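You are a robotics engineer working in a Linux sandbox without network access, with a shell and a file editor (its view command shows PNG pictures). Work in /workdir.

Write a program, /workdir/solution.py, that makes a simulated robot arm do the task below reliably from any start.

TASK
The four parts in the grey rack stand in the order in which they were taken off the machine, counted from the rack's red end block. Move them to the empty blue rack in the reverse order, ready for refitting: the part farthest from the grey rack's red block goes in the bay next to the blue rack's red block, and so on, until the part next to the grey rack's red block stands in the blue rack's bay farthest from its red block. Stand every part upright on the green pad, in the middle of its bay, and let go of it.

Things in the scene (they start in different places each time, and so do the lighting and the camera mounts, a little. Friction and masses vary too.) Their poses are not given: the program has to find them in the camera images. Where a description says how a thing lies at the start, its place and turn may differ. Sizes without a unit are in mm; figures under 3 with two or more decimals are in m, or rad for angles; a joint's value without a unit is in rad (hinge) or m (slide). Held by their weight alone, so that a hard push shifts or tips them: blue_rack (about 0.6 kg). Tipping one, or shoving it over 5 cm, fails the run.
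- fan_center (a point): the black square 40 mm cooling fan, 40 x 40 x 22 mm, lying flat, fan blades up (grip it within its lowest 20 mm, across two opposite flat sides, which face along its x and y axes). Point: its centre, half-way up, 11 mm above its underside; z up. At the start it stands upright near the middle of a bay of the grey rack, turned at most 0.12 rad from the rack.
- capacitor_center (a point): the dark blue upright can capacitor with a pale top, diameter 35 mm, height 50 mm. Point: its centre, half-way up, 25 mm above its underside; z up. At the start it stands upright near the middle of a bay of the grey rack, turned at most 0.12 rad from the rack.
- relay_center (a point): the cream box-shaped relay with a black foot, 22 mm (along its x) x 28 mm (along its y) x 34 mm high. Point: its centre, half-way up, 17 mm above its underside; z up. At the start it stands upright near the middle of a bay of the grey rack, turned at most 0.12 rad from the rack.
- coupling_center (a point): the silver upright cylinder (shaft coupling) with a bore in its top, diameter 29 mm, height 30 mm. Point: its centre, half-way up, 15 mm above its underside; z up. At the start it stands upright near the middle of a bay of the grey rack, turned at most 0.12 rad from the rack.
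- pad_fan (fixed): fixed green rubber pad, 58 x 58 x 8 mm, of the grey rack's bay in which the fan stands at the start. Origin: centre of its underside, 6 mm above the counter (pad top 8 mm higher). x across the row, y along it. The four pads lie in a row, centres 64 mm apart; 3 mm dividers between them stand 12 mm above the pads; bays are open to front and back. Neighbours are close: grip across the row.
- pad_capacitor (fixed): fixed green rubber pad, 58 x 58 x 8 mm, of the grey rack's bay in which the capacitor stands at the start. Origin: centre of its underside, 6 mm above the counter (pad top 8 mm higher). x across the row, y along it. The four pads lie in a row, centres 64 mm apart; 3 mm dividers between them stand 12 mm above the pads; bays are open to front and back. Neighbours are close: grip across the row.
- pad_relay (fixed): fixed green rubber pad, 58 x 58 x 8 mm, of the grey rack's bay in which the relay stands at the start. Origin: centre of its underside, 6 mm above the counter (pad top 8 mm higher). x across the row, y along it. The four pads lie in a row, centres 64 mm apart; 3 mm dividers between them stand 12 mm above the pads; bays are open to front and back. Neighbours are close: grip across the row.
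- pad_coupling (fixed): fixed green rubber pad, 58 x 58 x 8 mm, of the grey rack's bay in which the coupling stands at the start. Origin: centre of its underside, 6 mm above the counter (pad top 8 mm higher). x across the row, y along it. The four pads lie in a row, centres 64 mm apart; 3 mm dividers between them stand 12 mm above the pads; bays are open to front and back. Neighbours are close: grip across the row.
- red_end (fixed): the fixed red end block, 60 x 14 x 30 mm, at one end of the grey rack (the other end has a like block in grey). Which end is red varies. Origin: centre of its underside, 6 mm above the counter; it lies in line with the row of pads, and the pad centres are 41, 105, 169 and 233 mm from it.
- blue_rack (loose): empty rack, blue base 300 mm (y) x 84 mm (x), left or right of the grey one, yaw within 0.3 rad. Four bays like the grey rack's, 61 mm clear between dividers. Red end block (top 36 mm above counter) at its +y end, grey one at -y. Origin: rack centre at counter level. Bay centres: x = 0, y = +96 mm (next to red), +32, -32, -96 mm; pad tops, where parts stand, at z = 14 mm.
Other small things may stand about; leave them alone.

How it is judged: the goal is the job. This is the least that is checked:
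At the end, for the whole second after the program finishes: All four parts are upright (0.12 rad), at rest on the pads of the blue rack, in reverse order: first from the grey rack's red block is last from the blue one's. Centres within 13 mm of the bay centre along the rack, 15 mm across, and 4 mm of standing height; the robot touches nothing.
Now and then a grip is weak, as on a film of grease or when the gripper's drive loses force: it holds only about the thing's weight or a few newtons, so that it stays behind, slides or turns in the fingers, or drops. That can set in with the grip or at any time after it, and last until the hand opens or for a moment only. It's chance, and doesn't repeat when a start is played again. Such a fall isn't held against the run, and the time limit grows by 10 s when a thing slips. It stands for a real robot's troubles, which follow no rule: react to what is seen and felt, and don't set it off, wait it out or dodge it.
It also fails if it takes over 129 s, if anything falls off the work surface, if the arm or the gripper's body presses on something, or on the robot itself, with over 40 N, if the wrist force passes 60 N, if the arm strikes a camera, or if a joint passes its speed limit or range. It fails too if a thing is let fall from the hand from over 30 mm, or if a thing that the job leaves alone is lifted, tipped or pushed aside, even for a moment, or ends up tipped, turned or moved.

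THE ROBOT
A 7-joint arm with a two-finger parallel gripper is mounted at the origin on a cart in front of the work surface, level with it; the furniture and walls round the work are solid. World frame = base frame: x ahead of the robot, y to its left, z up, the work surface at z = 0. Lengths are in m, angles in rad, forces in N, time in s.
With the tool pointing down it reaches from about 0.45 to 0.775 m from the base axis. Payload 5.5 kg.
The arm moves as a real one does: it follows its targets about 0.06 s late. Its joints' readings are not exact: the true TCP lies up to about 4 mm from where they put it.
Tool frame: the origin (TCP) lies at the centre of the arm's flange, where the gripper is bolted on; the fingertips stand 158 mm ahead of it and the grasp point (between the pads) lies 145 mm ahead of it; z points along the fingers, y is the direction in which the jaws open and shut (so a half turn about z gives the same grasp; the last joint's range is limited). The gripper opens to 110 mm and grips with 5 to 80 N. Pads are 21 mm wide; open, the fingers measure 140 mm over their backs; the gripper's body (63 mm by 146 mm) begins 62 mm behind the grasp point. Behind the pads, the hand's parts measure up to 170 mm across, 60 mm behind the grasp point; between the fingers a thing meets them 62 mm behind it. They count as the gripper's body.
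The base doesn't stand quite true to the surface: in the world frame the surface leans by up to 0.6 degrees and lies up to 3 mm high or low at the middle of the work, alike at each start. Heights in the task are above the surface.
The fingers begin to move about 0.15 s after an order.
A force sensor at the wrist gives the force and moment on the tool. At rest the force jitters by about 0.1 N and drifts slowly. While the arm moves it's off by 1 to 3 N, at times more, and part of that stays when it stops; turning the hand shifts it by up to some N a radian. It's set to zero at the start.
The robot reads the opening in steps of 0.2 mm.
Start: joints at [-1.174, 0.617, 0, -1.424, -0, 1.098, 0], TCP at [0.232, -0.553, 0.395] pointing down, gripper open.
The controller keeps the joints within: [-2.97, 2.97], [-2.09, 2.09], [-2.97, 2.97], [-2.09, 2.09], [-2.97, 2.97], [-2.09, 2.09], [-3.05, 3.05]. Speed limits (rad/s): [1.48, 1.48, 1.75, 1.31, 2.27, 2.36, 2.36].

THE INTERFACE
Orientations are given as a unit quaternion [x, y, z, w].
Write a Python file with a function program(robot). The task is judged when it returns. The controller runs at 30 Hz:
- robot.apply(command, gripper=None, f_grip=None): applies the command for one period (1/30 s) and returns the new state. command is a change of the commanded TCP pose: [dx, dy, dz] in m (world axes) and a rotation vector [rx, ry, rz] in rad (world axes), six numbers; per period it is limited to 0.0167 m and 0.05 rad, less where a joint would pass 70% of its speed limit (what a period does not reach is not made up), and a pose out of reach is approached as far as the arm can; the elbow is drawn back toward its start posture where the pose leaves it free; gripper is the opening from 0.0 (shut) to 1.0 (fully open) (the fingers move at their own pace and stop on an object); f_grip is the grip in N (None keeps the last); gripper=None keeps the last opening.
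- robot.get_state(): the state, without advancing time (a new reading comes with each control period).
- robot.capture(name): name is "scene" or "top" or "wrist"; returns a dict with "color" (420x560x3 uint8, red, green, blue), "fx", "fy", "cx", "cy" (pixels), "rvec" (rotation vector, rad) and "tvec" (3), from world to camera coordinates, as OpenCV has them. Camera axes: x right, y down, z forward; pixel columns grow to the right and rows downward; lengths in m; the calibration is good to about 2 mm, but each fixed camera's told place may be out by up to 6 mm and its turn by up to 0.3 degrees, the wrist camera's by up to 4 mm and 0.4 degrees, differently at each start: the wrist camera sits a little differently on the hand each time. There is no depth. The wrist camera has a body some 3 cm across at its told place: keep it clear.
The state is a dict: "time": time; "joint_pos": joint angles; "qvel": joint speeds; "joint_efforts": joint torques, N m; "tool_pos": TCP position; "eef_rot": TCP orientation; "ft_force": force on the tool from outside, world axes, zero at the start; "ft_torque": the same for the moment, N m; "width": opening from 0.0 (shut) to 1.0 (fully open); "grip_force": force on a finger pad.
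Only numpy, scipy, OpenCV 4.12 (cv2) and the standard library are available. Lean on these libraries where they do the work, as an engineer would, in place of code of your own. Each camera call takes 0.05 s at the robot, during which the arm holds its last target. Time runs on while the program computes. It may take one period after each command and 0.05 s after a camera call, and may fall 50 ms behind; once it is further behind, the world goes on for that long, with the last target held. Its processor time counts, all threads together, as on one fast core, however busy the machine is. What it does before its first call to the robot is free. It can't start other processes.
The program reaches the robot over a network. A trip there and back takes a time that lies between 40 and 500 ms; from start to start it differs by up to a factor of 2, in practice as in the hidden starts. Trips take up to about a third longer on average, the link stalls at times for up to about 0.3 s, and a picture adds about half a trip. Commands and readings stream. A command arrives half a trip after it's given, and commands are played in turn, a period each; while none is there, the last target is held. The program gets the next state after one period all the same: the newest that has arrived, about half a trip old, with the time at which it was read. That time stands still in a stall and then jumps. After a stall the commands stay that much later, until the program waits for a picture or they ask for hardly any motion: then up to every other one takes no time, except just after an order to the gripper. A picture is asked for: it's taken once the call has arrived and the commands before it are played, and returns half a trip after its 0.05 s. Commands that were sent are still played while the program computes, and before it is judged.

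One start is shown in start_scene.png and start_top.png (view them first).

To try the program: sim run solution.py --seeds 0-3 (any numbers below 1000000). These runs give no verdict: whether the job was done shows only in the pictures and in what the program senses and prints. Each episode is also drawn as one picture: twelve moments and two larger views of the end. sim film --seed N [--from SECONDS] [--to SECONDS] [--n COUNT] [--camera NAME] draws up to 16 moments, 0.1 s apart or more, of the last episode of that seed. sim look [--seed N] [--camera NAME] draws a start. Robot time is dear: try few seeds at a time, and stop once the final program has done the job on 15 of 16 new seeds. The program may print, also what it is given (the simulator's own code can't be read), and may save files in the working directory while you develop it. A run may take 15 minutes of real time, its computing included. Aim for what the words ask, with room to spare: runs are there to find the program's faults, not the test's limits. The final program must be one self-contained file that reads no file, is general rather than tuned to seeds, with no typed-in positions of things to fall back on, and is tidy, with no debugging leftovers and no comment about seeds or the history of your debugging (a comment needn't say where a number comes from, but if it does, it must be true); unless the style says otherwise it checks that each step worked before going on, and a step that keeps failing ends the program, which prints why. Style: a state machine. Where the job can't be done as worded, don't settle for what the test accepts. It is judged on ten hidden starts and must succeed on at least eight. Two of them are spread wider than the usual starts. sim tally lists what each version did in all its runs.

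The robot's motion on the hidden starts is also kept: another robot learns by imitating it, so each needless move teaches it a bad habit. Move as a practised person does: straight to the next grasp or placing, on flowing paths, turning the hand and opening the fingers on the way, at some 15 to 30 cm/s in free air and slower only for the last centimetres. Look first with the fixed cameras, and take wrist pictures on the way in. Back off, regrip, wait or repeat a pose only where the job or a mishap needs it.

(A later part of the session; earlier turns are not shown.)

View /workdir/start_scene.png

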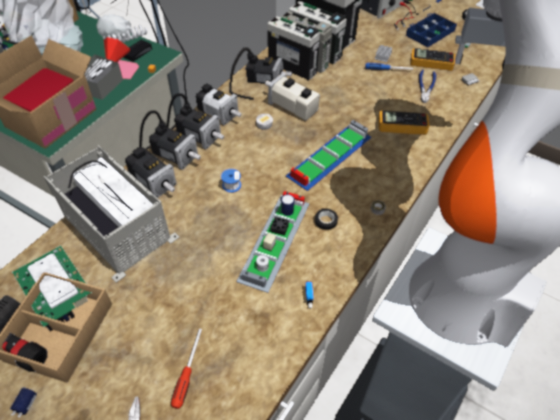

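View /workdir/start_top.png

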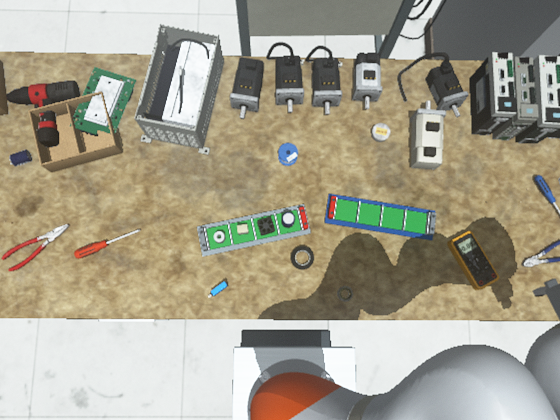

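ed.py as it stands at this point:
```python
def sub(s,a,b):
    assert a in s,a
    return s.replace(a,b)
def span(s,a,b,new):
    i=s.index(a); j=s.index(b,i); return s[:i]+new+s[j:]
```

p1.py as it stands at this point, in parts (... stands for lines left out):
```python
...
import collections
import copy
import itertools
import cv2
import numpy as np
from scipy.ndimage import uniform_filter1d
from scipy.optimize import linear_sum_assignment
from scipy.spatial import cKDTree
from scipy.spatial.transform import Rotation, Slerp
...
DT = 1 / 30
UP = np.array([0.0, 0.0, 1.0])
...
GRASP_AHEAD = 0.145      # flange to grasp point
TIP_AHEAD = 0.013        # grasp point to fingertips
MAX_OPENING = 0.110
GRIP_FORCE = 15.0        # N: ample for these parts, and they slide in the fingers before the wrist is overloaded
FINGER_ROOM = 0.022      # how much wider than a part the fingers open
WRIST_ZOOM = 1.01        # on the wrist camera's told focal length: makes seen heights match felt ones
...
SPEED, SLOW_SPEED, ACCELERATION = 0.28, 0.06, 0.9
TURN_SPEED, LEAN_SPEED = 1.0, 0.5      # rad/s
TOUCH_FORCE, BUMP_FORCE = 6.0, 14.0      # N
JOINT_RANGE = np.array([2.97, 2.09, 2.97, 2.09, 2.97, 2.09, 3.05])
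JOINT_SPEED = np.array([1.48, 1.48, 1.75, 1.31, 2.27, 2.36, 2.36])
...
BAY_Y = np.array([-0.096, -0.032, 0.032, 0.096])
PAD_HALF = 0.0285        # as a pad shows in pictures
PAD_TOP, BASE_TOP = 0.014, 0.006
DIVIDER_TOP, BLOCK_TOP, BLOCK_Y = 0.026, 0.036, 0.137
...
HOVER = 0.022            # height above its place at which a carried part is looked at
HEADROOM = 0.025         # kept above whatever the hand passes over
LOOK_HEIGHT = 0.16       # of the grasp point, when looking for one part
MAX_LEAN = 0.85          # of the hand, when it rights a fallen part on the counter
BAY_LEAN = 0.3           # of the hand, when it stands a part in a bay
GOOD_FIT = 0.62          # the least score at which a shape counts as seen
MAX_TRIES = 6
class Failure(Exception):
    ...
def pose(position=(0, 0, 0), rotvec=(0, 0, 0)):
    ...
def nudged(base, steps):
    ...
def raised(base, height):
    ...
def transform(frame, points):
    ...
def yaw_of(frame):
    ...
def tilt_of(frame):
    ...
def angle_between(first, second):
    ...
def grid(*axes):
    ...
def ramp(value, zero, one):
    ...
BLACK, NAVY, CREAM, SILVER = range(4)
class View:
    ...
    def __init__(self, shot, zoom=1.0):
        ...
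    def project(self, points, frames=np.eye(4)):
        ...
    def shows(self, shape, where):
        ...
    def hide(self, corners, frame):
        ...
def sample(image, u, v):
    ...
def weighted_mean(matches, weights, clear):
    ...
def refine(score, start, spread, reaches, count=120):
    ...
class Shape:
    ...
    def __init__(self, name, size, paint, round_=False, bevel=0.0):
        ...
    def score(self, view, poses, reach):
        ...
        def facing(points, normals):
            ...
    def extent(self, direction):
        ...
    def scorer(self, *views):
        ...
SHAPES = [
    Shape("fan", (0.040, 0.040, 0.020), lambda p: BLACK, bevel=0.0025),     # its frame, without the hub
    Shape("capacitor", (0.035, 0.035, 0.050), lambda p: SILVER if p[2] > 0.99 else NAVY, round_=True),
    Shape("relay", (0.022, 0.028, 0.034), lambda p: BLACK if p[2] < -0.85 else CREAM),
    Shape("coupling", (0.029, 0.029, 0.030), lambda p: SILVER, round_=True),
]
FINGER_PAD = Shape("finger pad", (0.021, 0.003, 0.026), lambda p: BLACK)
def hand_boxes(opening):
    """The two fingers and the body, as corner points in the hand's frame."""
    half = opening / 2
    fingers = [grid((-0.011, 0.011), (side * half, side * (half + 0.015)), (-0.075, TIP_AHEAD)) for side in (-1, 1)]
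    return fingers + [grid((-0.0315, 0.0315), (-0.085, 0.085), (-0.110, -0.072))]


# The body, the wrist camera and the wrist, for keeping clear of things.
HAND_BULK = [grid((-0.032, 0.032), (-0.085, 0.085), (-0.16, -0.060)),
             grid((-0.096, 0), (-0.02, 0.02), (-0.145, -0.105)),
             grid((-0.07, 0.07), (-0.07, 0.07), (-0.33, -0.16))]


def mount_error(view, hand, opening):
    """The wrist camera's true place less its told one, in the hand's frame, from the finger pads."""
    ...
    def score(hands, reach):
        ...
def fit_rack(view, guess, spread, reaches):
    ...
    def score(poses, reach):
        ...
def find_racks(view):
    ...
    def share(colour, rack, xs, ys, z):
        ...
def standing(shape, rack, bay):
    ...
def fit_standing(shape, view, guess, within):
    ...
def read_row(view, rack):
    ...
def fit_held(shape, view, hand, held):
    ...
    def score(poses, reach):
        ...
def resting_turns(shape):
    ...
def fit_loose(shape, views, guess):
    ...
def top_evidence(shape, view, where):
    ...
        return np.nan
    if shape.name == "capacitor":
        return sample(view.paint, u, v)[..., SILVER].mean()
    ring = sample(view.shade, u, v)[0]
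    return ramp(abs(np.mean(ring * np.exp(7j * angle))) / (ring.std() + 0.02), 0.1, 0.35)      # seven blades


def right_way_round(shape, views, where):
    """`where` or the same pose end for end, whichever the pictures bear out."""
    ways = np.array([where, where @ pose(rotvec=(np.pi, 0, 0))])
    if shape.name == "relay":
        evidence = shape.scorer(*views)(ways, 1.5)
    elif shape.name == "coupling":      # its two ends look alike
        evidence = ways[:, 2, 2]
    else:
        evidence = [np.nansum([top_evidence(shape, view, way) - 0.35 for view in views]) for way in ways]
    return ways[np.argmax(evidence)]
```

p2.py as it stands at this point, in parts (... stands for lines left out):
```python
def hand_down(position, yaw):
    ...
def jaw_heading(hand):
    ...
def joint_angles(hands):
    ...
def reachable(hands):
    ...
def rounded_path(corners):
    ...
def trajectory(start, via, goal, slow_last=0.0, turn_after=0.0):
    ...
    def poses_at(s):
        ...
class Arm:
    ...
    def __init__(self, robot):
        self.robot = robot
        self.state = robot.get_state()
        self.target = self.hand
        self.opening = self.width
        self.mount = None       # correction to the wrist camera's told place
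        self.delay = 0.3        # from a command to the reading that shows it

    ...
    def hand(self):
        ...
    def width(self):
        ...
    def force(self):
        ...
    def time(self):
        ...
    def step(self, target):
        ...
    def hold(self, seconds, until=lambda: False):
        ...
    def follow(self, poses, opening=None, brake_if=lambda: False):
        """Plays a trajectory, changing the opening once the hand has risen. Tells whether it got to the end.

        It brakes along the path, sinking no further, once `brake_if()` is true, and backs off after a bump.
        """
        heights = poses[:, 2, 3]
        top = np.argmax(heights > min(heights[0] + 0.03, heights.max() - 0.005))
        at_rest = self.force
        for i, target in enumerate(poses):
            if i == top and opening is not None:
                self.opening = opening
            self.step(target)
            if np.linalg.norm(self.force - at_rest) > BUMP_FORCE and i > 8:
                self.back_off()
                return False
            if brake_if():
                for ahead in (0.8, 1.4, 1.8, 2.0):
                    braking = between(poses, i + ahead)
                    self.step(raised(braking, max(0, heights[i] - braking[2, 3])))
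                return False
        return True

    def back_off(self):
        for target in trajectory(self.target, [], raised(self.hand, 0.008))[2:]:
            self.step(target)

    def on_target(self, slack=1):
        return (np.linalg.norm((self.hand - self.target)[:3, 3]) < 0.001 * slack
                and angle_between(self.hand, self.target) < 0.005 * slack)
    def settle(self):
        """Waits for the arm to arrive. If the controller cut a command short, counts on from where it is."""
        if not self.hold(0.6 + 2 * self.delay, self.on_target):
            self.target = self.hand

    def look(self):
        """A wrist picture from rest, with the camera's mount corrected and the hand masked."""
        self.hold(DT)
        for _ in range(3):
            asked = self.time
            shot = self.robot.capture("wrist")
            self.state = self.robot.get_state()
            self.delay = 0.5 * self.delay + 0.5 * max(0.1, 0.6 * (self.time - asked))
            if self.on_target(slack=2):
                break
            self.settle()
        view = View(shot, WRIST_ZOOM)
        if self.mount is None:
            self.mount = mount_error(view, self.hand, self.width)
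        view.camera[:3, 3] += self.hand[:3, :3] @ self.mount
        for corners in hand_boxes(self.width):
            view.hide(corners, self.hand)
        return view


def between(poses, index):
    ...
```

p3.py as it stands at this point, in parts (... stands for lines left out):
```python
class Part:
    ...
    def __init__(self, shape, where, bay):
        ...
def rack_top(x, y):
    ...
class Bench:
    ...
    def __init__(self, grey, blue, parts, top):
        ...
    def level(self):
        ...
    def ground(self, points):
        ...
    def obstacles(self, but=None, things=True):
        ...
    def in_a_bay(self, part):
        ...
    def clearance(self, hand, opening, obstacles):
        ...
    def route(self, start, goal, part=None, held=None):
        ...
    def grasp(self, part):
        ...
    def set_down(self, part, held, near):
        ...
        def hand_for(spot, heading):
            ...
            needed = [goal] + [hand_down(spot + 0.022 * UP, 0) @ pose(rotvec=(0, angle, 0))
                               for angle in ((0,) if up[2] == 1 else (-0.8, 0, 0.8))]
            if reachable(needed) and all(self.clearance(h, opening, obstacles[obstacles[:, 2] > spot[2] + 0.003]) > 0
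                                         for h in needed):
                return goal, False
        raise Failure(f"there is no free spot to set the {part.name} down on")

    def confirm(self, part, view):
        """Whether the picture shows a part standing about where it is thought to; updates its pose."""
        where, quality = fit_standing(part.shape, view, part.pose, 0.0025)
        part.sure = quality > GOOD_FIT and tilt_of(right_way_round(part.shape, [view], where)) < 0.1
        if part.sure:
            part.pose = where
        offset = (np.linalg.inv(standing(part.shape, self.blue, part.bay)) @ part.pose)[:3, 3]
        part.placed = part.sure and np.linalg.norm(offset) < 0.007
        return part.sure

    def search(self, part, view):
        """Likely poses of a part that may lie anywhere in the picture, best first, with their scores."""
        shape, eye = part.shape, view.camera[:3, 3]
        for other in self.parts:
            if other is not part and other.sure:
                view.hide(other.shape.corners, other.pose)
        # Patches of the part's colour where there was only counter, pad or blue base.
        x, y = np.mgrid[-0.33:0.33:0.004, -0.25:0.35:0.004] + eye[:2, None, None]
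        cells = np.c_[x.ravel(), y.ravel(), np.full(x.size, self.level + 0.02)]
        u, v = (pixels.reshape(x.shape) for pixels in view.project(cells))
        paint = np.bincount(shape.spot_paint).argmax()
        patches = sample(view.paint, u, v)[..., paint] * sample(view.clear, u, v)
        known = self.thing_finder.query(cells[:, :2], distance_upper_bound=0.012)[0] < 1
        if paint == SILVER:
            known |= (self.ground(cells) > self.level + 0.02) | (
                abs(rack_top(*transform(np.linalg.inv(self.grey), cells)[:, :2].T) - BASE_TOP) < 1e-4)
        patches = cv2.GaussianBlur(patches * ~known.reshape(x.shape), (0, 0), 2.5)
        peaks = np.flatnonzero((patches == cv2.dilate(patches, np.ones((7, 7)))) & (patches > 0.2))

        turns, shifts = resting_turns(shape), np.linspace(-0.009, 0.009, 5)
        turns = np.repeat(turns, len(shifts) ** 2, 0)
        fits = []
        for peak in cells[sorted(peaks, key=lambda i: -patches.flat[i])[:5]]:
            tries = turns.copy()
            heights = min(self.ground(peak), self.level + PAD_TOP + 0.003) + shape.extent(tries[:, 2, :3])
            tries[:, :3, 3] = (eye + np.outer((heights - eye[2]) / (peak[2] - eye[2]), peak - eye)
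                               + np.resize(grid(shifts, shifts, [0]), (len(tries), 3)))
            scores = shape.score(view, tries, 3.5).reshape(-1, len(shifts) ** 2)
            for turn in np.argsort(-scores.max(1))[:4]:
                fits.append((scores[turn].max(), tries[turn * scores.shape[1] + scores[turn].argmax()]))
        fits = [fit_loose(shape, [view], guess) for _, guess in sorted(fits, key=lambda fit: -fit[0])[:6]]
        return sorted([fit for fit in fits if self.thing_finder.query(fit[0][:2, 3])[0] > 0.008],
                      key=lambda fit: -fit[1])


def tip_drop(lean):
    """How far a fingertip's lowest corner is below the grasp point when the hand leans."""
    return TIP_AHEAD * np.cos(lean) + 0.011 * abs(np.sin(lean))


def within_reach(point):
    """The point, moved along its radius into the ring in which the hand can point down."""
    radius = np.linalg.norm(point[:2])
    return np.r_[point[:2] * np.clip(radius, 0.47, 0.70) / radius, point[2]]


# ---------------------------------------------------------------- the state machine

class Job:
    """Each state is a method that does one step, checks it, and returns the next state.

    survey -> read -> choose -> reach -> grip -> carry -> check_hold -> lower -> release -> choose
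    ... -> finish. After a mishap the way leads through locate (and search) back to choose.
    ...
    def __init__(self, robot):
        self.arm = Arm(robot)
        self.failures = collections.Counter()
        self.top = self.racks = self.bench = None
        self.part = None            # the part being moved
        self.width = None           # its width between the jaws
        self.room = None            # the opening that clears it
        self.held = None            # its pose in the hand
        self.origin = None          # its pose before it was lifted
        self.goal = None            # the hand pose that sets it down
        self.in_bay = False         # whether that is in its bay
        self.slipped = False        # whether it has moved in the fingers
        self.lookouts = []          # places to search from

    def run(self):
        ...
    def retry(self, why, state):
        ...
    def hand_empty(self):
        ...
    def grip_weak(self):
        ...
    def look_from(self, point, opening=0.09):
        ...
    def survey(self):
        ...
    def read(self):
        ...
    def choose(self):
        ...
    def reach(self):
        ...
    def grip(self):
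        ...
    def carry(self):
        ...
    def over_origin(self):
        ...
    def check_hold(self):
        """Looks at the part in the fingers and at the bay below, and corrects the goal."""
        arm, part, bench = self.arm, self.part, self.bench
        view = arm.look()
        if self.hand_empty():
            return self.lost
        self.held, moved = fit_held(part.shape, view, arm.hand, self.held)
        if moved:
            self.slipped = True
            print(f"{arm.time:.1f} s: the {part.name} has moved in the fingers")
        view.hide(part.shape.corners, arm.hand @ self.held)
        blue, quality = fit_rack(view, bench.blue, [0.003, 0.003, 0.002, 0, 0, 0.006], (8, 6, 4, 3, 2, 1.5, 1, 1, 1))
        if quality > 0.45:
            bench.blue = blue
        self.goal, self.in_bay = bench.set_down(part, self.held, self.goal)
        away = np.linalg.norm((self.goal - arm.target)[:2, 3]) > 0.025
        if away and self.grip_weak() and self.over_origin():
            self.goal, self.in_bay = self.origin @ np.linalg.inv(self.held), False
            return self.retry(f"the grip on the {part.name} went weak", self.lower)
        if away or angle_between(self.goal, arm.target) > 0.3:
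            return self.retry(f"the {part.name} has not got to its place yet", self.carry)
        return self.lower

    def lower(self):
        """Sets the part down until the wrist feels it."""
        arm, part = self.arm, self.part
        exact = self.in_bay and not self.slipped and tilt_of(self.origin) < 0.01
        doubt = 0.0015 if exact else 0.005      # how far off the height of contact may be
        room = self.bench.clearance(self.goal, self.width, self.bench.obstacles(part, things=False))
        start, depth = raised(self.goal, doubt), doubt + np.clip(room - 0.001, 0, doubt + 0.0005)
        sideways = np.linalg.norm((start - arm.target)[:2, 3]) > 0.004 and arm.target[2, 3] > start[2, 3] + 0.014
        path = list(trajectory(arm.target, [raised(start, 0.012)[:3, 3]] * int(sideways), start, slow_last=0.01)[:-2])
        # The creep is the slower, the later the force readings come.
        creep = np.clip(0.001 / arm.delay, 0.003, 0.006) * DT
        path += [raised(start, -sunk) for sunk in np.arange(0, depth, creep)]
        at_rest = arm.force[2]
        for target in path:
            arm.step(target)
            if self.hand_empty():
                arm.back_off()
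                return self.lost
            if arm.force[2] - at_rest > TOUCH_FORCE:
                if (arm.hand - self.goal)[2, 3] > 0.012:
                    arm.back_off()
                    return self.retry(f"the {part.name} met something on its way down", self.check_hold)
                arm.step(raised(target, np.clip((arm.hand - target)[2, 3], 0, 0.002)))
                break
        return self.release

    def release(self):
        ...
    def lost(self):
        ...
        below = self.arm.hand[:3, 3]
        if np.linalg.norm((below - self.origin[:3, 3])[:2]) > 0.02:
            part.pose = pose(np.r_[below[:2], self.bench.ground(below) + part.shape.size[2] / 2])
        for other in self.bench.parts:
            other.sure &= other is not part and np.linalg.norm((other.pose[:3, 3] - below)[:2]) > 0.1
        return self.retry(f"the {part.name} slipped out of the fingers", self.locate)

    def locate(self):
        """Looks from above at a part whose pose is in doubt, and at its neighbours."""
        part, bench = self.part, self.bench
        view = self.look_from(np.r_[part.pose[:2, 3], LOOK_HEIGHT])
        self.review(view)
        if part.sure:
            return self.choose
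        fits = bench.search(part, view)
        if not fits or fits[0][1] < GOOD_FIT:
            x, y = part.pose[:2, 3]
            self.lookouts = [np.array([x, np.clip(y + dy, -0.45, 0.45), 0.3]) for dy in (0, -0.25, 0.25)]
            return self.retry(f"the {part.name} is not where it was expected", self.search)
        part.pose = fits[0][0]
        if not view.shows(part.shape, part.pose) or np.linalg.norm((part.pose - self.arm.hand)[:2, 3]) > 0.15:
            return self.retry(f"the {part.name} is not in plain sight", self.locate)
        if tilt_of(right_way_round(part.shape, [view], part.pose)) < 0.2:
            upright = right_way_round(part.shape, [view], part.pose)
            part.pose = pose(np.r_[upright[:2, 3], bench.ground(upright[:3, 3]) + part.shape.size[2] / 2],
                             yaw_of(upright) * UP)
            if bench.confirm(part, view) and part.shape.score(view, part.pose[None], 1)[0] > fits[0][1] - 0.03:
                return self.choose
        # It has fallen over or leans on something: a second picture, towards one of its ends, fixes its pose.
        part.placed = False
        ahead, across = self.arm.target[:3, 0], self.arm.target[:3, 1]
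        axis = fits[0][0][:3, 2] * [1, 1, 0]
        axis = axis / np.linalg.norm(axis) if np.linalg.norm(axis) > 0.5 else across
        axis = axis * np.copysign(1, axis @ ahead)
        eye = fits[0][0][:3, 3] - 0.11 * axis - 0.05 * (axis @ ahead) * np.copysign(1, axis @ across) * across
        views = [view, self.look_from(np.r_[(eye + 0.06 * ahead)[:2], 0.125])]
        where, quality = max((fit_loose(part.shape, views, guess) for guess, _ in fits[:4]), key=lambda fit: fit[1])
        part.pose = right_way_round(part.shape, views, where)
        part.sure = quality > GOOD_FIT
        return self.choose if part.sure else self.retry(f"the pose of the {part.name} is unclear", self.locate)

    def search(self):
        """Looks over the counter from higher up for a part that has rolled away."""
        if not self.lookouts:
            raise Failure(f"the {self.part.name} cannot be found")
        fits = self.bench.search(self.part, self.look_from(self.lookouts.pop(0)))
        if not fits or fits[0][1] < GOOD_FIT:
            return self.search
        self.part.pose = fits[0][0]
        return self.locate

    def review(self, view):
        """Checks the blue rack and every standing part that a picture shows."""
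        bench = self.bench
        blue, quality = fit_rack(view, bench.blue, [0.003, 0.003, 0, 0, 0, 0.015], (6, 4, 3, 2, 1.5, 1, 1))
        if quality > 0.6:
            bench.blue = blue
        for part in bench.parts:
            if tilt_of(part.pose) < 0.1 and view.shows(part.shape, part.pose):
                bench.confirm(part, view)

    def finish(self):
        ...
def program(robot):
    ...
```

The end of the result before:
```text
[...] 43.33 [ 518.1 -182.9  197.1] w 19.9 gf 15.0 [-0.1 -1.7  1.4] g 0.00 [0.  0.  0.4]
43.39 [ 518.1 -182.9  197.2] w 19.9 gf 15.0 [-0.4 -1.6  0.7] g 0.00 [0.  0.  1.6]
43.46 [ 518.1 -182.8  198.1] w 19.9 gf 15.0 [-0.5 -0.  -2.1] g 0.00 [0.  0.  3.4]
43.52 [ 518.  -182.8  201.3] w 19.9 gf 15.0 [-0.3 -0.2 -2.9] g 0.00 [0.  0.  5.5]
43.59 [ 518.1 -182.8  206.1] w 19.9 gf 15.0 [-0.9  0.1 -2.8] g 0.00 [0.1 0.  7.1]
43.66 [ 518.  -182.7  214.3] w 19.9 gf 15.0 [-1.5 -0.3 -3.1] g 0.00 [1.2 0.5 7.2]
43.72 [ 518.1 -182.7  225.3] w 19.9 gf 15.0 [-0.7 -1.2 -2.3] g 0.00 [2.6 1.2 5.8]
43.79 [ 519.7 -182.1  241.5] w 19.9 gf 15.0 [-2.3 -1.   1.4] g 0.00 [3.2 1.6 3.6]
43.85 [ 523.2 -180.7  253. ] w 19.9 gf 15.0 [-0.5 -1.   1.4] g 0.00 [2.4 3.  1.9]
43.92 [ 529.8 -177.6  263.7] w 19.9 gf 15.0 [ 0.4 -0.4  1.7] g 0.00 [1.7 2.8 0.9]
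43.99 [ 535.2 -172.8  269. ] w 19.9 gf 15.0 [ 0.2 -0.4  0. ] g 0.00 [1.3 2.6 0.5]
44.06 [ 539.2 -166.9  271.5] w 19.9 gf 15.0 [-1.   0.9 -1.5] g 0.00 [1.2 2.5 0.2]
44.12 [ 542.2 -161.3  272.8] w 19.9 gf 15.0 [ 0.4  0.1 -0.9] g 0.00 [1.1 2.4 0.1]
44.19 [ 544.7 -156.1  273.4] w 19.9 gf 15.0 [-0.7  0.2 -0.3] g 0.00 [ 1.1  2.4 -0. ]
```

```bash
cd /workdir; python3 - <<'E'
from ed import *
s=open('p1.py').read()
s=sub(s,"grid((-0.096, 0), (-0.02, 0.02), (-0.145, -0.105))","grid((-0.102, 0), (-0.026, 0.026), (-0.151, -0.099))")
s=sub(s,"evidence = ways[:, 2, 2]","evidence = ways[:, 2, 2].round()")
s=sub(s,"whichever the pictures bear out.","whichever the pictures bear out; `where` if they do not tell.")
open('p1.py','w').write(s)

s=open('p2.py').read()
s=sub(s,"        self.delay = 0.3 ","        self.rest_force = self.force    # before the latest move\n        self.delay = 0.3 ")
s=sub(s,"        at_rest = self.force\n","        self.rest_force = self.force\n")
s=sub(s,"if np.linalg.norm(self.force - at_rest) > BUMP_FORCE and i > 8:","if self.bumped():")
s=sub(s,"    def back_off(self):\n","""    def bumped(self):
        return np.linalg.norm(self.force - self.rest_force) > BUMP_FORCE

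    def back_off(self):
        \"\"\"Rises a little above where the hand was last read, and waits for the force to go.\"\"\"
""")
s=sub(s,"""[2:]:
            self.step(target)
""","""[2:]:
            self.step(target)
        self.hold(0.2 + self.delay, lambda: not self.bumped())
""")
s=sub(s,'''        if not self.hold(0.6 + 2 * self.delay, self.on_target):
''','''        if self.bumped():
            self.back_off()
        if not self.hold(0.4 + 2 * self.delay, self.on_target):
''')
s=sub(s,"            if self.on_target(slack=2):","            if self.on_target(slack=2) and not self.bumped():")
open('p2.py','w').write(s)

s=open('p3.py').read()
s=sub(s,"    def confirm(",'''    def track_blue(self, view, height_doubt):
        """Measures the loose blue rack afresh; the parts placed in it move with it."""
        reaches = (8, 6, 4, 3, 2, 1.5, 1, 1, 1)
        blue, quality = fit_rack(view, self.blue, [0.003, 0.003, height_doubt, 0, 0, 0.006], reaches)
        if 0 < quality < 0.55:      # it may have been pushed
            pushed, better = fit_rack(view, self.blue, [0.01, 0.01, 0, 0, 0, 0.03], (16, 12) + reaches)
            if better > quality + 0.1:
                blue, quality = pushed, better
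        if quality > 0.45:
            for part in self.parts:
                if part.placed:
                    part.pose = blue @ np.linalg.inv(self.blue) @ part.pose
            self.blue = blue

    def confirm(''')
s=span(s,"        view.hide(part.shape.corners, arm.hand @ self.held)","        self.goal, self.in_bay = bench.set_down",'''        if self.in_bay:
            view.hide(part.shape.corners, arm.hand @ self.held)
            bench.track_blue(view, 0.002)
''')
s=span(s,"        blue, quality = fit_rack(view, bench.blue, [0.003, 0.003, 0, 0","        for part in bench.parts:","        bench.track_blue(view, 0)\n")
s=span(s,"    def locate(self):","    def search(self):\n",'''    def locate(self):
        """Looks from above at a part whose pose is in doubt, and at its neighbours."""
        part, bench = self.part, self.bench
        self.view = view = self.look_from(np.r_[part.pose[:2, 3], LOOK_HEIGHT])
        self.review(view)
        if part.sure:
            return self.choose
        part.placed = False
        self.fits = bench.search(part, view)
        if not self.fits:
            x, y = part.pose[:2, 3]
            self.lookouts = [np.array([x, np.clip(y + dy, -0.45, 0.45), 0.3]) for dy in (0, -0.25, 0.25)]
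            return self.retry(f"the {part.name} is not where it was expected", self.search)
        (best, quality), believed = self.fits[0], part.pose
        part.pose = right_way_round(part.shape, [view], end_like(best, believed))
        if not view.shows(part.shape, part.pose):
            return self.retry(f"the {part.name} is not in plain sight", self.locate)
        if tilt_of(part.pose) < 0.2:
            part.pose = pose(np.r_[best[:2, 3], bench.ground(best[:3, 3]) + part.shape.size[2] / 2], yaw_of(part.pose) * UP)
            if bench.confirm(part, view) and part.shape.score(view, part.pose[None], 1)[0] > quality - 0.03:
                return self.choose
        return self.measure

    def measure(self):
        """Fixes the pose of a part that has fallen over with a second picture, taken towards one of its ends."""
        part, hand = self.part, self.arm.target
        shifts = np.linspace(-0.12, 0.12, 13)
        spots = np.array([within_reach(np.r_[part.pose[:2, 3] + shift, 0.125]) for shift in grid(shifts, shifts)])
        first_eye = self.view.camera[:3, 3]
        sights = part.pose[:3, 3] - (spots + first_eye - hand[:3, 3])
        ahead, across, down = (sights @ hand[:3, :3]).T
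        in_plain_sight = (abs(ahead / down - 0.14) < 0.22) & (abs(across / down) < 0.52)
        end_on = abs(sights @ part.pose[:3, 2]) / np.linalg.norm(sights, axis=1)
        baseline = np.minimum(np.linalg.norm((spots - hand[:3, 3])[:, :2], axis=1), 0.08)
        views = [self.view, self.look_from(spots[np.argmax(2 * in_plain_sight + end_on + 4 * baseline)])]
        where, quality = max((fit_loose(part.shape, views, guess) for guess, _ in self.fits[:4]), key=lambda fit: fit[1])
        part.pose = right_way_round(part.shape, views, end_like(where, part.pose))
        part.sure, part.placed = quality > GOOD_FIT, False
        return self.choose if part.sure else self.retry(f"the pose of the {part.name} is unclear", self.locate)

''')
s=sub(s,"        if not fits or fits[0][1] < GOOD_FIT:\n            return self.search","        if not fits:\n            return self.search")
s=span(s,"        return sorted([fit for fit in fits","\n\ndef tip_drop",'''        fits = [(where, quality) for where, quality in fits
                if quality > GOOD_FIT and self.thing_finder.query(where[:2, 3])[0] > 0.008]
        return sorted(fits, key=lambda fit: -fit[1])
''')
s=sub(s,"        self.lookouts = []  ","        self.view = self.fits = None    # the latest picture of a stray part, and its likely poses\n        self.lookouts = []  ")
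s=sub(s,"through locate (and search) back","through locate (with search or measure) back")
s=sub(s,"        at_rest = arm.force[2]\n","        arm.rest_force = arm.force\n").replace("arm.force[2] - at_rest >","(arm.force - arm.rest_force)[2] >")
open('p3.py','w').write(s)
s=open('p1.py').read()
s=sub(s,'''def right_way_round(''','''def end_like(where, other):
    """`where` or the same pose end for end, whichever points more as `other` does."""
    return where if where[:3, 2] @ other[:3, 2] >= 0 else where @ pose(rotvec=(np.pi, 0, 0))


def right_way_round(''')
open('p1.py','w').write(s)
E
cat p1.py p2.py p3.py > solution.py; wc solution.py; cat p2.py p3.py
```

```text
 1157  7334 59155 solution.py


# ---------------------------------------------------------------- motion

def hand_down(position, yaw):
    """The hand pointing down, its jaws along the heading `yaw` and its camera on that heading's right."""
    return pose(position, yaw * UP) @ pose(rotvec=np.pi * np.array([1, 1, 0]) / np.sqrt(2))


def jaw_heading(hand):
    """Heading of the jaws, counted so that turning between two headings avoids the last joint's stop."""
    return (np.arctan2(hand[1, 1], hand[0, 1]) + 2.2) % (2 * np.pi) - 2.2


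def joint_angles(hands):
    """Approximate joint angles, elbow up, for a stack of hand poses."""
    upper, fore, shoulder, flange = 0.42, 0.40, 0.36, 0.126
    wrist = hands[:, :3, 3] - (GRASP_AHEAD + flange) * hands[:, :3, 2] - shoulder * UP
    base = np.arctan2(wrist[:, 1], wrist[:, 0])
    elbow = np.arccos(np.clip(((wrist ** 2).sum(1) - upper ** 2 - fore ** 2) / (2 * upper * fore), -1, 1))
    lean = (np.arctan2(np.hypot(wrist[:, 0], wrist[:, 1]), wrist[:, 2])
            - np.arctan2(fore * np.sin(elbow), upper + fore * np.cos(elbow)))
    forearm = Rotation.from_euler("ZY", np.c_[base, lean + elbow])
    last = (forearm.inv() * Rotation.from_matrix(hands[:, :3, :3])).as_euler("ZYZ")
    return np.c_[base, lean, 0 * base, -elbow, last]


def reachable(hands):
    """Whether all these poses are clear of the joint stops and of the arm's and wrist's singularities."""
    q = joint_angles(np.array(hands))
    return bool((abs(q) < JOINT_RANGE - 0.06).all() and (q[:, 3] < -0.5).all() and (q[:, 5] > 0.25).all()
                and (abs(q[:, 4]) < 1.9).all())


def rounded_path(corners):
    """Dense points along a polyline whose corners are rounded, less so on steep legs."""
    t = np.linspace(0, 1, 25)[1:, None]
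    points = [corners[0][None]]
    for i in range(1, len(corners) - 1):
        ends = []
        for j in (i - 1, i + 1):
            leg = corners[j] - corners[i]
            length = np.linalg.norm(leg) + 1e-9
            most = 0.05 if abs(leg[2]) > 0.6 * length else 0.08
            ends.append(corners[i] + leg * min(most / length, 0.9 if j in (0, len(corners) - 1) else 0.5))
        points.append(points[-1][-1] + t * (ends[0] - points[-1][-1]))
        points.append((1 - t) ** 2 * ends[0] + 2 * t * (1 - t) * corners[i] + t ** 2 * ends[1])
    points.append(points[-1][-1] + t * (corners[-1] - points[-1][-1]))
    return np.vstack(points)


def trajectory(start, via, goal, slow_last=0.0, turn_after=0.0):
    """Hand poses, one a period, from rest at `start` past the points `via` to rest at `goal`.

    The hand turns between the first and the last of `via`, or else after the share `turn_after` of
    the way. It covers the last `slow_last` slowly.
    """
    corners = [start[:3, 3], *via, goal[:3, 3]]
    points = rounded_path(corners)
    run = np.r_[0, np.cumsum(np.linalg.norm(np.diff(points, axis=0), axis=1) + 1e-7)]
    turn_from, turn_to = turn_after * run[-1], run[-1]
    if len(via) > 1:
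        turn_from, turn_to = (run[np.linalg.norm(points - p, axis=1).argmin()] for p in (via[0], via[-1]))
        turn_from, turn_to = min(turn_from, 0.4 * run[-1]), max(turn_to, 0.6 * run[-1])
    headings = [jaw_heading(hand) for hand in (start, goal)]
    leans = Slerp([0, 1], Rotation.from_matrix(
        [(pose(rotvec=-yaw * UP) @ hand)[:3, :3] for yaw, hand in zip(headings, (start, goal))]))

    def poses_at(s):
        share = ramp(s, turn_from, turn_to)
        share = np.clip(share * share * (3 - 2 * share), 0, 1)
        turn = Rotation.from_rotvec(np.outer(np.interp(share, (0, 1), headings), UP)) * leans(share)
        return pose(np.transpose([np.interp(s, run, axis) for axis in points.T]), turn.as_rotvec())

    s, ds = np.linspace(0, run[-1], max(20, int(run[-1] / 0.002)), retstep=True)
    poses = poses_at(s)
    bend = np.linalg.norm(np.gradient(np.gradient(poses[:, :3, 3], axis=0), axis=0), axis=1) / ds ** 2
    joint_rate = abs(np.gradient(np.unwrap(joint_angles(poses), axis=0), axis=0)) / ds
    turn_rate = np.linalg.norm(np.gradient(poses[:, :3, :3], axis=0), axis=(1, 2)) / np.sqrt(2) / ds
    lean_rate = np.linalg.norm(np.gradient(poses[:, :3, 2], axis=0), axis=1) / ds
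    load = np.max([np.sqrt(bend / ACCELERATION), turn_rate / TURN_SPEED,
                   (joint_rate / (0.52 * JOINT_SPEED)).max(1) + 0.5 * lean_rate / LEAN_SPEED,
                   1 / np.where(run[-1] - s < slow_last, SLOW_SPEED, SPEED)], 0)
    limit = 1 / np.maximum(load, lean_rate / LEAN_SPEED)
    limit[[0, -1]] = 0
    pace = np.sqrt((limit ** 2 + 2 * ACCELERATION * abs(s[:, None] - s)).min(1))
    times = np.r_[0, np.cumsum(2 * ds / (pace[1:] + pace[:-1]))]
    progress = np.interp(np.arange(-DT, times[-1] + 3 * DT, DT), times, s)
    return poses_at(uniform_filter1d(progress, 5, mode="nearest"))


class Arm:
    """The robot, commanded and read at the grasp point."""

    def __init__(self, robot):
        self.robot = robot
        self.state = robot.get_state()
        self.target = self.hand
        self.opening = self.width
        self.mount = None       # correction to the wrist camera's told place
        self.rest_force = self.force    # before the latest move
        self.delay = 0.3        # from a command to the reading that shows it

    @property
    def hand(self):
        flange = pose(self.state["tool_pos"], Rotation.from_quat(self.state["eef_rot"]).as_rotvec())
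        return flange @ pose(GRASP_AHEAD * UP)

    @property
    def width(self):
        return self.state["width"] * MAX_OPENING

    @property
    def force(self):
        return np.array(self.state["ft_force"])

    @property
    def time(self):
        return self.state["time"]

    def step(self, target):
        old, new = (hand @ pose(-GRASP_AHEAD * UP) for hand in (self.target, target))
        turn = Rotation.from_matrix(new[:3, :3] @ old[:3, :3].T).as_rotvec()
        self.state = self.robot.apply(np.r_[new[:3, 3] - old[:3, 3], turn],
                                      gripper=min(self.opening / MAX_OPENING, 1.0), f_grip=GRIP_FORCE)
        self.target = target

    def hold(self, seconds, until=lambda: False):
        """Keeps the pose until `until()` is true or the time is up. Tells whether it came true."""
        for _ in range(round(seconds / DT)):
            self.step(self.target)
            if until():
                return True
        return False

    def follow(self, poses, opening=None, brake_if=lambda: False):
        """Plays a trajectory, changing the opening once the hand has risen. Tells whether it got to the end.

        It brakes along the path, sinking no further, once `brake_if()` is true, and backs off after a bump.
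        """
        heights = poses[:, 2, 3]
        top = np.argmax(heights > min(heights[0] + 0.03, heights.max() - 0.005))
        self.rest_force = self.force
        for i, target in enumerate(poses):
            if i == top and opening is not None:
                self.opening = opening
            self.step(target)
            if self.bumped():
                self.back_off()
                return False
            if brake_if():
                for ahead in (0.8, 1.4, 1.8, 2.0):
                    braking = between(poses, i + ahead)
                    self.step(raised(braking, max(0, heights[i] - braking[2, 3])))
                return False
        return True

    def bumped(self):
        return np.linalg.norm(self.force - self.rest_force) > BUMP_FORCE

    def back_off(self):
        """Rises a little above where the hand was last read, and waits for the force to go."""
        for target in trajectory(self.target, [], raised(self.hand, 0.008))[2:]:
            self.step(target)
        self.hold(0.2 + self.delay, lambda: not self.bumped())

    def on_target(self, slack=1):
        return (np.linalg.norm((self.hand - self.target)[:3, 3]) < 0.001 * slack
                and angle_between(self.hand, self.target) < 0.005 * slack)

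    def settle(self):
        """Waits for the arm to arrive. If the controller cut a command short, counts on from where it is."""
        if self.bumped():
            self.back_off()
        if not self.hold(0.4 + 2 * self.delay, self.on_target):
            self.target = self.hand

    def look(self):
        """A wrist picture from rest, with the camera's mount corrected and the hand masked."""
        self.hold(DT)
        for _ in range(3):
            asked = self.time
            shot = self.robot.capture("wrist")
            self.state = self.robot.get_state()
            self.delay = 0.5 * self.delay + 0.5 * max(0.1, 0.6 * (self.time - asked))
            if self.on_target(slack=2) and not self.bumped():
                break
            self.settle()
        view = View(shot, WRIST_ZOOM)
        if self.mount is None:
            self.mount = mount_error(view, self.hand, self.width)
        view.camera[:3, 3] += self.hand[:3, :3] @ self.mount
        for corners in hand_boxes(self.width):
            view.hide(corners, self.hand)
        return view


def between(poses, index):
    """The pose at a fractional index of a trajectory."""
    first, second = (poses[min(int(index) + k, len(poses) - 1)] for k in (0, 1))
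    turn = Rotation.from_matrix(second[:3, :3] @ first[:3, :3].T).as_rotvec()
    return nudged(first, index % 1 * np.r_[(second - first)[:3, 3], turn])


# ---------------------------------------------------------------- the bench, and where the hand fits

class Part:
    """A part, the blue bay it belongs in, and where it was last known to be."""

    def __init__(self, shape, where, bay):
        self.shape, self.name, self.bay = shape, shape.name, bay
        self.pose = where
        self.sure = True        # False when it may have moved since it was seen
        self.placed = False


def rack_top(x, y):
    """Height of a rack at points given in its own frame."""
    x, y = abs(x), abs(y)
    divider = (abs((y + 0.032) % 0.064 - 0.032) < 0.0021) & (y < 0.131)
    return np.select([(x > 0.0421) | (y > 0.1501), x > 0.0331, abs(y - BLOCK_Y) < 0.0081, divider, x < 0.0301],
                     [0, BASE_TOP, BLOCK_TOP, DIVIDER_TOP, PAD_TOP], BASE_TOP)


class Bench:
    """What is known to stand on the counter: racks, parts, and other things."""

    def __init__(self, grey, blue, parts, top):
        self.grey, self.blue, self.parts = grey, blue, parts
        plan = grid(np.linspace(-0.042, 0.042, 15), np.arange(-0.148, 0.149, 0.004))
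        self.rack_points = np.c_[plan, rack_top(*plan.T)]
        # Whatever is neither counter nor rack in the top picture is a thing to keep away from.
        x, y = np.mgrid[0.25:0.95:0.005, -0.8:0.8:0.005]
        cells = np.c_[x.ravel(), y.ravel(), np.full(x.size, self.level)]
        u, v = (pixels.reshape(x.shape) for pixels in top.project(cells))
        other = sample(1 - top.wood, u, v) > 0.7
        for rack in (grey, blue):
            local = abs(transform(np.linalg.inv(rack), cells))
            other &= ((local[:, 0] > 0.052) | (local[:, 1] > 0.162)).reshape(x.shape)
        other = cv2.morphologyEx(other.astype(np.uint8), cv2.MORPH_OPEN, np.ones((2, 2), np.uint8), anchor=(0, 0))
        _, labels, stats, _ = cv2.connectedComponentsWithStats(other)
        self.thing_finder = cKDTree(cells[other.ravel() > 0, :2])
        # Their heights are not seen: they are taken as walls, the higher the larger the thing.
        rim = (other > cv2.erode(other, np.ones((3, 3)))).ravel()
        height = np.where(stats[labels.ravel(), cv2.CC_STAT_AREA] > 250, 0.19, 0.055)
        self.things = np.vstack([cells[rim & (z < height)] + z * UP for z in np.arange(0.01, 0.19, 0.02)])

    @property
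    def level(self):
        return (self.grey[2, 3] + self.blue[2, 3]) / 2

    def ground(self, points):
        """Height of the counter or the rack under each point."""
        local = [transform(np.linalg.inv(rack), points) for rack in (self.grey, self.blue)]
        heights = [rack[2, 3] + rack_top(p[..., 0], p[..., 1]) for rack, p in zip((self.grey, self.blue), local)]
        return np.where(np.linalg.norm(local[0], axis=-1) < np.linalg.norm(local[1], axis=-1), *heights)

    def obstacles(self, but=None, things=True):
        """Points on the racks, on the parts but one, and on the other things."""
        points = [transform(rack, self.rack_points) for rack in (self.grey, self.blue)]
        points += [transform(part.pose, np.r_[part.shape.edge, part.shape.spot]) for part in self.parts if part is not but]
        return np.vstack(points + [self.things] * things)

    def in_a_bay(self, part):
        return tilt_of(part.pose) < 0.1 and self.ground(part.pose[:3, 3]) > self.level + 0.009

    def clearance(self, hand, opening, obstacles):
        """Least distance from the hand, its camera and the wrist to the counter and the obstacles."""
        boxes = np.array(hand_boxes(opening)[:2] + HAND_BULK)
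        near = obstacles[np.linalg.norm(obstacles - hand[:3, 3], axis=1) < 0.35]
        local = transform(np.linalg.inv(hand), near)[:, None]
        outside = np.maximum(boxes.min(1) - local, local - boxes.max(1)).max(2)
        return min(outside.min(initial=1), transform(hand, boxes)[..., 2].min() - self.level)

    def route(self, start, goal, part=None, held=None):
        """Points to pass between two hand poses: up, across with headroom, and down.

        `part` is the part being carried, if any, and `held` its pose in the hand.
        """
        line = np.linspace(start[:2, 3], goal[:2, 3], 40)
        lean = max(np.pi - tilt_of(hand) for hand in (start, goal))
        obstacles = self.obstacles(part)
        below = obstacles[cKDTree(line).query(obstacles[:, :2])[0] < 0.045 + 0.16 * np.sin(lean), 2]
        hanging = hand_boxes(0)[0] if held is None else np.r_[hand_boxes(0)[0], transform(held, part.shape.corners)]
        hang = max(-(hanging @ hand[2, :3]).min() for hand in (start, goal))
        height = max(below.max(initial=self.level) + HEADROOM + hang, goal[2, 3] + (0.02 if held is None else 0.01))
        if start[2, 3] < height - 0.003:
            return [np.r_[start[:2, 3], height], np.r_[goal[:2, 3], height]]
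        return [np.r_[goal[:2, 3], max(height, goal[2, 3] + 0.3 * (start[2, 3] - goal[2, 3]))]]

    def grasp(self, part):
        """The best hand pose to take a part with, and the part's width between the jaws.

        A standing part is taken from above, across the row. A fallen one is taken with the hand
        leaning towards its top, so that leaning the other way stands it up.
        """
        shape, (axes, centre) = part.shape, np.split(part.pose[:3], [3], axis=1)
        centre, top = centre.ravel(), axes[:, 2]
        usual = yaw_of(min(self.grey, self.blue, key=lambda rack: np.linalg.norm(rack[:3, 3] - centre)))
        if not shape.round:
            jaws = list(axes.T)
        elif abs(top[2]) > 0.99:
            jaws = [np.array([np.cos(a), np.sin(a), 0]) for a in usual + np.linspace(0, np.pi, 12, endpoint=False)]
< truncated lines 305-433 >
...en the hand leans."""
    return TIP_AHEAD * np.cos(lean) + 0.011 * abs(np.sin(lean))


def within_reach(point):
    """The point, moved along its radius into the ring in which the hand can point down."""
    radius = np.linalg.norm(point[:2])
    return np.r_[point[:2] * np.clip(radius, 0.47, 0.70) / radius, point[2]]


# ---------------------------------------------------------------- the state machine

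class Job:
    """Each state is a method that does one step, checks it, and returns the next state.

    survey -> read -> choose -> reach -> grip -> carry -> check_hold -> lower -> release -> choose
    ... -> finish. After a mishap the way leads through locate (with search or measure) back to choose.
    """

    def __init__(self, robot):
        self.arm = Arm(robot)
        self.failures = collections.Counter()
        self.top = self.racks = self.bench = None
        self.part = None            # the part being moved
        self.width = None           # its width between the jaws
        self.room = None            # the opening that clears it
        self.held = None            # its pose in the hand
        self.origin = None          # its pose before it was lifted
        self.goal = None            # the hand pose that sets it down
        self.in_bay = False         # whether that is in its bay
        self.slipped = False        # whether it has moved in the fingers
        self.view = self.fits = None    # the latest picture of a stray part, and its likely poses
        self.lookouts = []          # places to search from

    def run(self):
        state = self.survey
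        while state:
            state = state()

    def retry(self, why, state):
        """Reports a failed step and goes on with `state`, unless this step keeps failing."""
        print(f"{self.arm.time:.1f} s: {why}")
        self.failures[why] += 1
        if self.failures[why] >= MAX_TRIES:
            raise Failure(f"{why}, {MAX_TRIES} times")
        return state

    def hand_empty(self):
        return self.arm.width < 0.6 * min(self.part.shape.size)

    def grip_weak(self):
        return self.arm.state["grip_force"] < 0.6 * GRIP_FORCE

    def look_from(self, point, opening=0.09):
        """Takes the open hand to a point, pointing down, and returns a wrist picture."""
        arm = self.arm
        goal, obstacles = hand_down(within_reach(point), np.clip(jaw_heading(arm.target), -0.4, 0.4)), self.bench.obstacles()
        while self.bench.clearance(goal, opening, obstacles) < 0.02:
            goal = raised(goal, 0.02)
        start = arm.target
        low = start[2, 3] < 0.11 or tilt_of(start) < 3
        via = [np.r_[start[:2, 3], max(min(goal[2, 3], 0.13), start[2, 3])]] if low else []
        if np.linalg.norm((goal - start)[:2, 3]) < 0.003:
            via = []
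        arm.follow(trajectory(start, via, goal, turn_after=0.4 * low), opening=opening)
        arm.hold(0.5, lambda: arm.width > opening - 0.02)
        return arm.look()

    def survey(self):
        """Finds both racks with the top camera."""
        self.top = View(self.arm.robot.capture("top"))
        self.racks = find_racks(self.top)
        return self.read if self.racks else self.retry("the top camera does not show both racks", self.survey)

    def read(self):
        """Looks at the grey rack on the way in: which part stands where."""
        arm, (rough, blue, grey_red, blue_red) = self.arm, self.racks
        vantage = hand_down(transform(rough, (0, -0.04, 0.22)), yaw_of(rough))
        arm.follow(trajectory(arm.target, [], raised(vantage, 0.02 * sum(self.failures.values()))), opening=0.07)
        view = arm.look()
        grey, quality = fit_rack(view, rough, [0.007, 0.007, 0.004, 0, 0, 0.015], (6, 5, 4, 3, 2, 1.5, 1, 1, 1, 1))
        row = read_row(view, grey)
        if quality < 0.5 or min(fit for _, _, fit in row) < GOOD_FIT - 0.1:
            return self.retry("the parts in the grey rack cannot be made out", self.read)
        parts = [Part(shape, where, 3 - bay if grey_red == blue_red else bay) for bay, (shape, where, _) in enumerate(row)]
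        print("from the grey rack's red block:", ", ".join(part.name for part in parts[::-grey_red]))
        # The top camera's error is about the same at both racks.
        shift = np.r_[(grey - rough)[:3, 3], 0, 0, 0]
        self.top.camera = nudged(self.top.camera, shift)
        parts.sort(key=lambda part: np.linalg.norm((part.pose - blue)[:3, 3]))
        self.bench = Bench(grey, nudged(blue, shift), parts, self.top)
        return self.choose

    def choose(self):
        """Takes up the next part: first any in doubt, then a stray one, then the nearest to the blue rack."""
        waiting = [part for part in self.bench.parts if not (part.placed and part.sure)]
        if not waiting:
            return self.finish
        self.part = min(waiting, key=lambda part: (part is not self.part, part.sure))
        return self.reach if self.part.sure else self.locate

    def reach(self):
        """Brings the open fingers round the part."""
        arm, part = self.arm, self.part
        grasp, self.width, self.room = self.bench.grasp(part)
        if tilt_of(grasp) < 3:      # leaning taxes the joints: make sure of the pose before going down
            above = raised(grasp, 0.05)
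            arm.follow(trajectory(arm.target, self.bench.route(arm.target, above), above), opening=self.room)
            arm.settle()
            via = []
        else:
            via = self.bench.route(arm.target, grasp)
        if not arm.follow(trajectory(arm.target, via, grasp, slow_last=0.015), opening=self.room):
            part.sure = False
            return self.retry(f"the hand bumped on its way to the {part.name}", self.locate)
        return self.grip

    def grip(self):
        """Closes the fingers and checks width and force."""
        arm, part = self.arm, self.part
        arm.opening = 0.0
        arm.hold(0.8 + 2 * arm.delay, lambda: arm.width < self.width + 0.004 and not self.grip_weak() or self.hand_empty())
        missed = abs(arm.width - self.width) > 0.004
        if missed or self.grip_weak():
            arm.opening = self.room
            arm.hold(1.0 + arm.delay, lambda: arm.width > self.room - 0.004)
            part.sure = not missed
            return self.retry(f"the grip on the {part.name} did not take", self.locate if missed else self.grip)
        self.origin, self.slipped = part.pose, False
        self.held = np.linalg.inv(arm.target) @ part.pose
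        self.held[1, 3] = 0         # the jaws centre it
        part.placed = False
        self.goal, self.in_bay = self.bench.set_down(part, self.held, arm.target)
        return self.carry

    def carry(self):
        """Takes the part to just above its place, feeling for its loss on the way."""
        arm = self.arm
        hover = raised(self.goal, HOVER)
        path = trajectory(arm.target, self.bench.route(arm.target, hover, self.part, self.held), hover)
        arm.follow(path, brake_if=lambda: self.hand_empty() or (self.grip_weak() and self.over_origin()))
        return self.lost if self.hand_empty() else self.check_hold

    def over_origin(self):
        return np.linalg.norm((self.arm.target @ self.held - self.origin)[:2, 3]) < 0.008

    def check_hold(self):
        """Looks at the part in the fingers and at the bay below, and corrects the goal."""
        arm, part, bench = self.arm, self.part, self.bench
        view = arm.look()
        if self.hand_empty():
            return self.lost
        self.held, moved = fit_held(part.shape, view, arm.hand, self.held)
        if moved:
            self.slipped = True
            print(f"{arm.time:.1f} s: the {part.name} has moved in the fingers")
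        if self.in_bay:
            view.hide(part.shape.corners, arm.hand @ self.held)
            bench.track_blue(view, 0.002)
        self.goal, self.in_bay = bench.set_down(part, self.held, self.goal)
        away = np.linalg.norm((self.goal - arm.target)[:2, 3]) > 0.025
        if away and self.grip_weak() and self.over_origin():
            self.goal, self.in_bay = self.origin @ np.linalg.inv(self.held), False
            return self.retry(f"the grip on the {part.name} went weak", self.lower)
        if away or angle_between(self.goal, arm.target) > 0.3:
            return self.retry(f"the {part.name} has not got to its place yet", self.carry)
        return self.lower

    def lower(self):
        """Sets the part down until the wrist feels it."""
        arm, part = self.arm, self.part
        exact = self.in_bay and not self.slipped and tilt_of(self.origin) < 0.01
        doubt = 0.0015 if exact else 0.005      # how far off the height of contact may be
        room = self.bench.clearance(self.goal, self.width, self.bench.obstacles(part, things=False))
        start, depth = raised(self.goal, doubt), doubt + np.clip(room - 0.001, 0, doubt + 0.0005)
        sideways = np.linalg.norm((start - arm.target)[:2, 3]) > 0.004 and arm.target[2, 3] > start[2, 3] + 0.014
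        path = list(trajectory(arm.target, [raised(start, 0.012)[:3, 3]] * int(sideways), start, slow_last=0.01)[:-2])
        # The creep is the slower, the later the force readings come.
        creep = np.clip(0.001 / arm.delay, 0.003, 0.006) * DT
        path += [raised(start, -sunk) for sunk in np.arange(0, depth, creep)]
        arm.rest_force = arm.force
        for target in path:
            arm.step(target)
            if self.hand_empty():
                arm.back_off()
                return self.lost
            if (arm.force - arm.rest_force)[2] > TOUCH_FORCE:
                if (arm.hand - self.goal)[2, 3] > 0.012:
                    arm.back_off()
                    return self.retry(f"the {part.name} met something on its way down", self.check_hold)
                arm.step(raised(target, np.clip((arm.hand - target)[2, 3], 0, 0.002)))
                break
        return self.release

    def release(self):
        """Opens the fingers and sees that the part stands."""
        arm, part = self.arm, self.part
        arm.opening = self.room
        arm.hold(0.27)
        view = arm.look()
        if arm.width < self.room - 0.005 and not arm.hold(1.5, lambda: arm.width > self.room - 0.005):
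            return self.retry("the fingers do not open", self.release)
        part.pose = self.goal @ self.held
        if self.bench.confirm(part, view) and (part.placed or not self.in_bay):
            if part.placed:
                print(f"{arm.time:.1f} s: the {part.name} stands in its bay")
            return self.choose
        return self.retry(f"the {part.name} is not yet standing in its bay", self.choose)

    def lost(self):
        """The fingers have closed on nothing: the part stayed behind or fell."""
        part = self.part
        below = self.arm.hand[:3, 3]
        if np.linalg.norm((below - self.origin[:3, 3])[:2]) > 0.02:
            part.pose = pose(np.r_[below[:2], self.bench.ground(below) + part.shape.size[2] / 2])
        for other in self.bench.parts:
            other.sure &= other is not part and np.linalg.norm((other.pose[:3, 3] - below)[:2]) > 0.1
        return self.retry(f"the {part.name} slipped out of the fingers", self.locate)

    def locate(self):
        """Looks from above at a part whose pose is in doubt, and at its neighbours."""
        part, bench = self.part, self.bench
        self.view = view = self.look_from(np.r_[part.pose[:2, 3], LOOK_HEIGHT])
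        self.review(view)
        if part.sure:
            return self.choose
        part.placed = False
        self.fits = bench.search(part, view)
        if not self.fits:
            x, y = part.pose[:2, 3]
            self.lookouts = [np.array([x, np.clip(y + dy, -0.45, 0.45), 0.3]) for dy in (0, -0.25, 0.25)]
            return self.retry(f"the {part.name} is not where it was expected", self.search)
        (best, quality), believed = self.fits[0], part.pose
        part.pose = right_way_round(part.shape, [view], end_like(best, believed))
        if not view.shows(part.shape, part.pose):
            return self.retry(f"the {part.name} is not in plain sight", self.locate)
        if tilt_of(part.pose) < 0.2:
            part.pose = pose(np.r_[best[:2, 3], bench.ground(best[:3, 3]) + part.shape.size[2] / 2], yaw_of(part.pose) * UP)
            if bench.confirm(part, view) and part.shape.score(view, part.pose[None], 1)[0] > quality - 0.03:
                return self.choose
        return self.measure

    def measure(self):
        """Fixes the pose of a part that has fallen over with a second picture, taken towards one of its ends."""
        part, hand = self.part, self.arm.target
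        shifts = np.linspace(-0.12, 0.12, 13)
        spots = np.array([within_reach(np.r_[part.pose[:2, 3] + shift, 0.125]) for shift in grid(shifts, shifts)])
        first_eye = self.view.camera[:3, 3]
        sights = part.pose[:3, 3] - (spots + first_eye - hand[:3, 3])
        ahead, across, down = (sights @ hand[:3, :3]).T
        in_plain_sight = (abs(ahead / down - 0.14) < 0.22) & (abs(across / down) < 0.52)
        end_on = abs(sights @ part.pose[:3, 2]) / np.linalg.norm(sights, axis=1)
        baseline = np.minimum(np.linalg.norm((spots - hand[:3, 3])[:, :2], axis=1), 0.08)
        views = [self.view, self.look_from(spots[np.argmax(2 * in_plain_sight + end_on + 4 * baseline)])]
        where, quality = max((fit_loose(part.shape, views, guess) for guess, _ in self.fits[:4]), key=lambda fit: fit[1])
        part.pose = right_way_round(part.shape, views, end_like(where, part.pose))
        part.sure, part.placed = quality > GOOD_FIT, False
        return self.choose if part.sure else self.retry(f"the pose of the {part.name} is unclear", self.locate)

    def search(self):
        """Looks over the counter from higher up for a part that has rolled away."""
        if not self.lookouts:
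            raise Failure(f"the {self.part.name} cannot be found")
        fits = self.bench.search(self.part, self.look_from(self.lookouts.pop(0)))
        if not fits:
            return self.search
        self.part.pose = fits[0][0]
        return self.locate

    def review(self, view):
        """Checks the blue rack and every standing part that a picture shows."""
        bench = self.bench
        bench.track_blue(view, 0)
        for part in bench.parts:
            if tilt_of(part.pose) < 0.1 and view.shows(part.shape, part.pose):
                bench.confirm(part, view)

    def finish(self):
        """Lifts the hand clear and takes a last look."""
        arm = self.arm
        self.review(self.look_from(np.r_[arm.target[:2, 3], LOOK_HEIGHT], self.room))
        if all(part.placed for part in self.bench.parts):
            print(f"{arm.time:.1f} s: done")
            return None
        return self.retry("the last look shows a part out of place", self.choose)


def program(robot):
    try:
        Job(robot).run()
    except Failure as failure:
        print("giving up:", failure)
```

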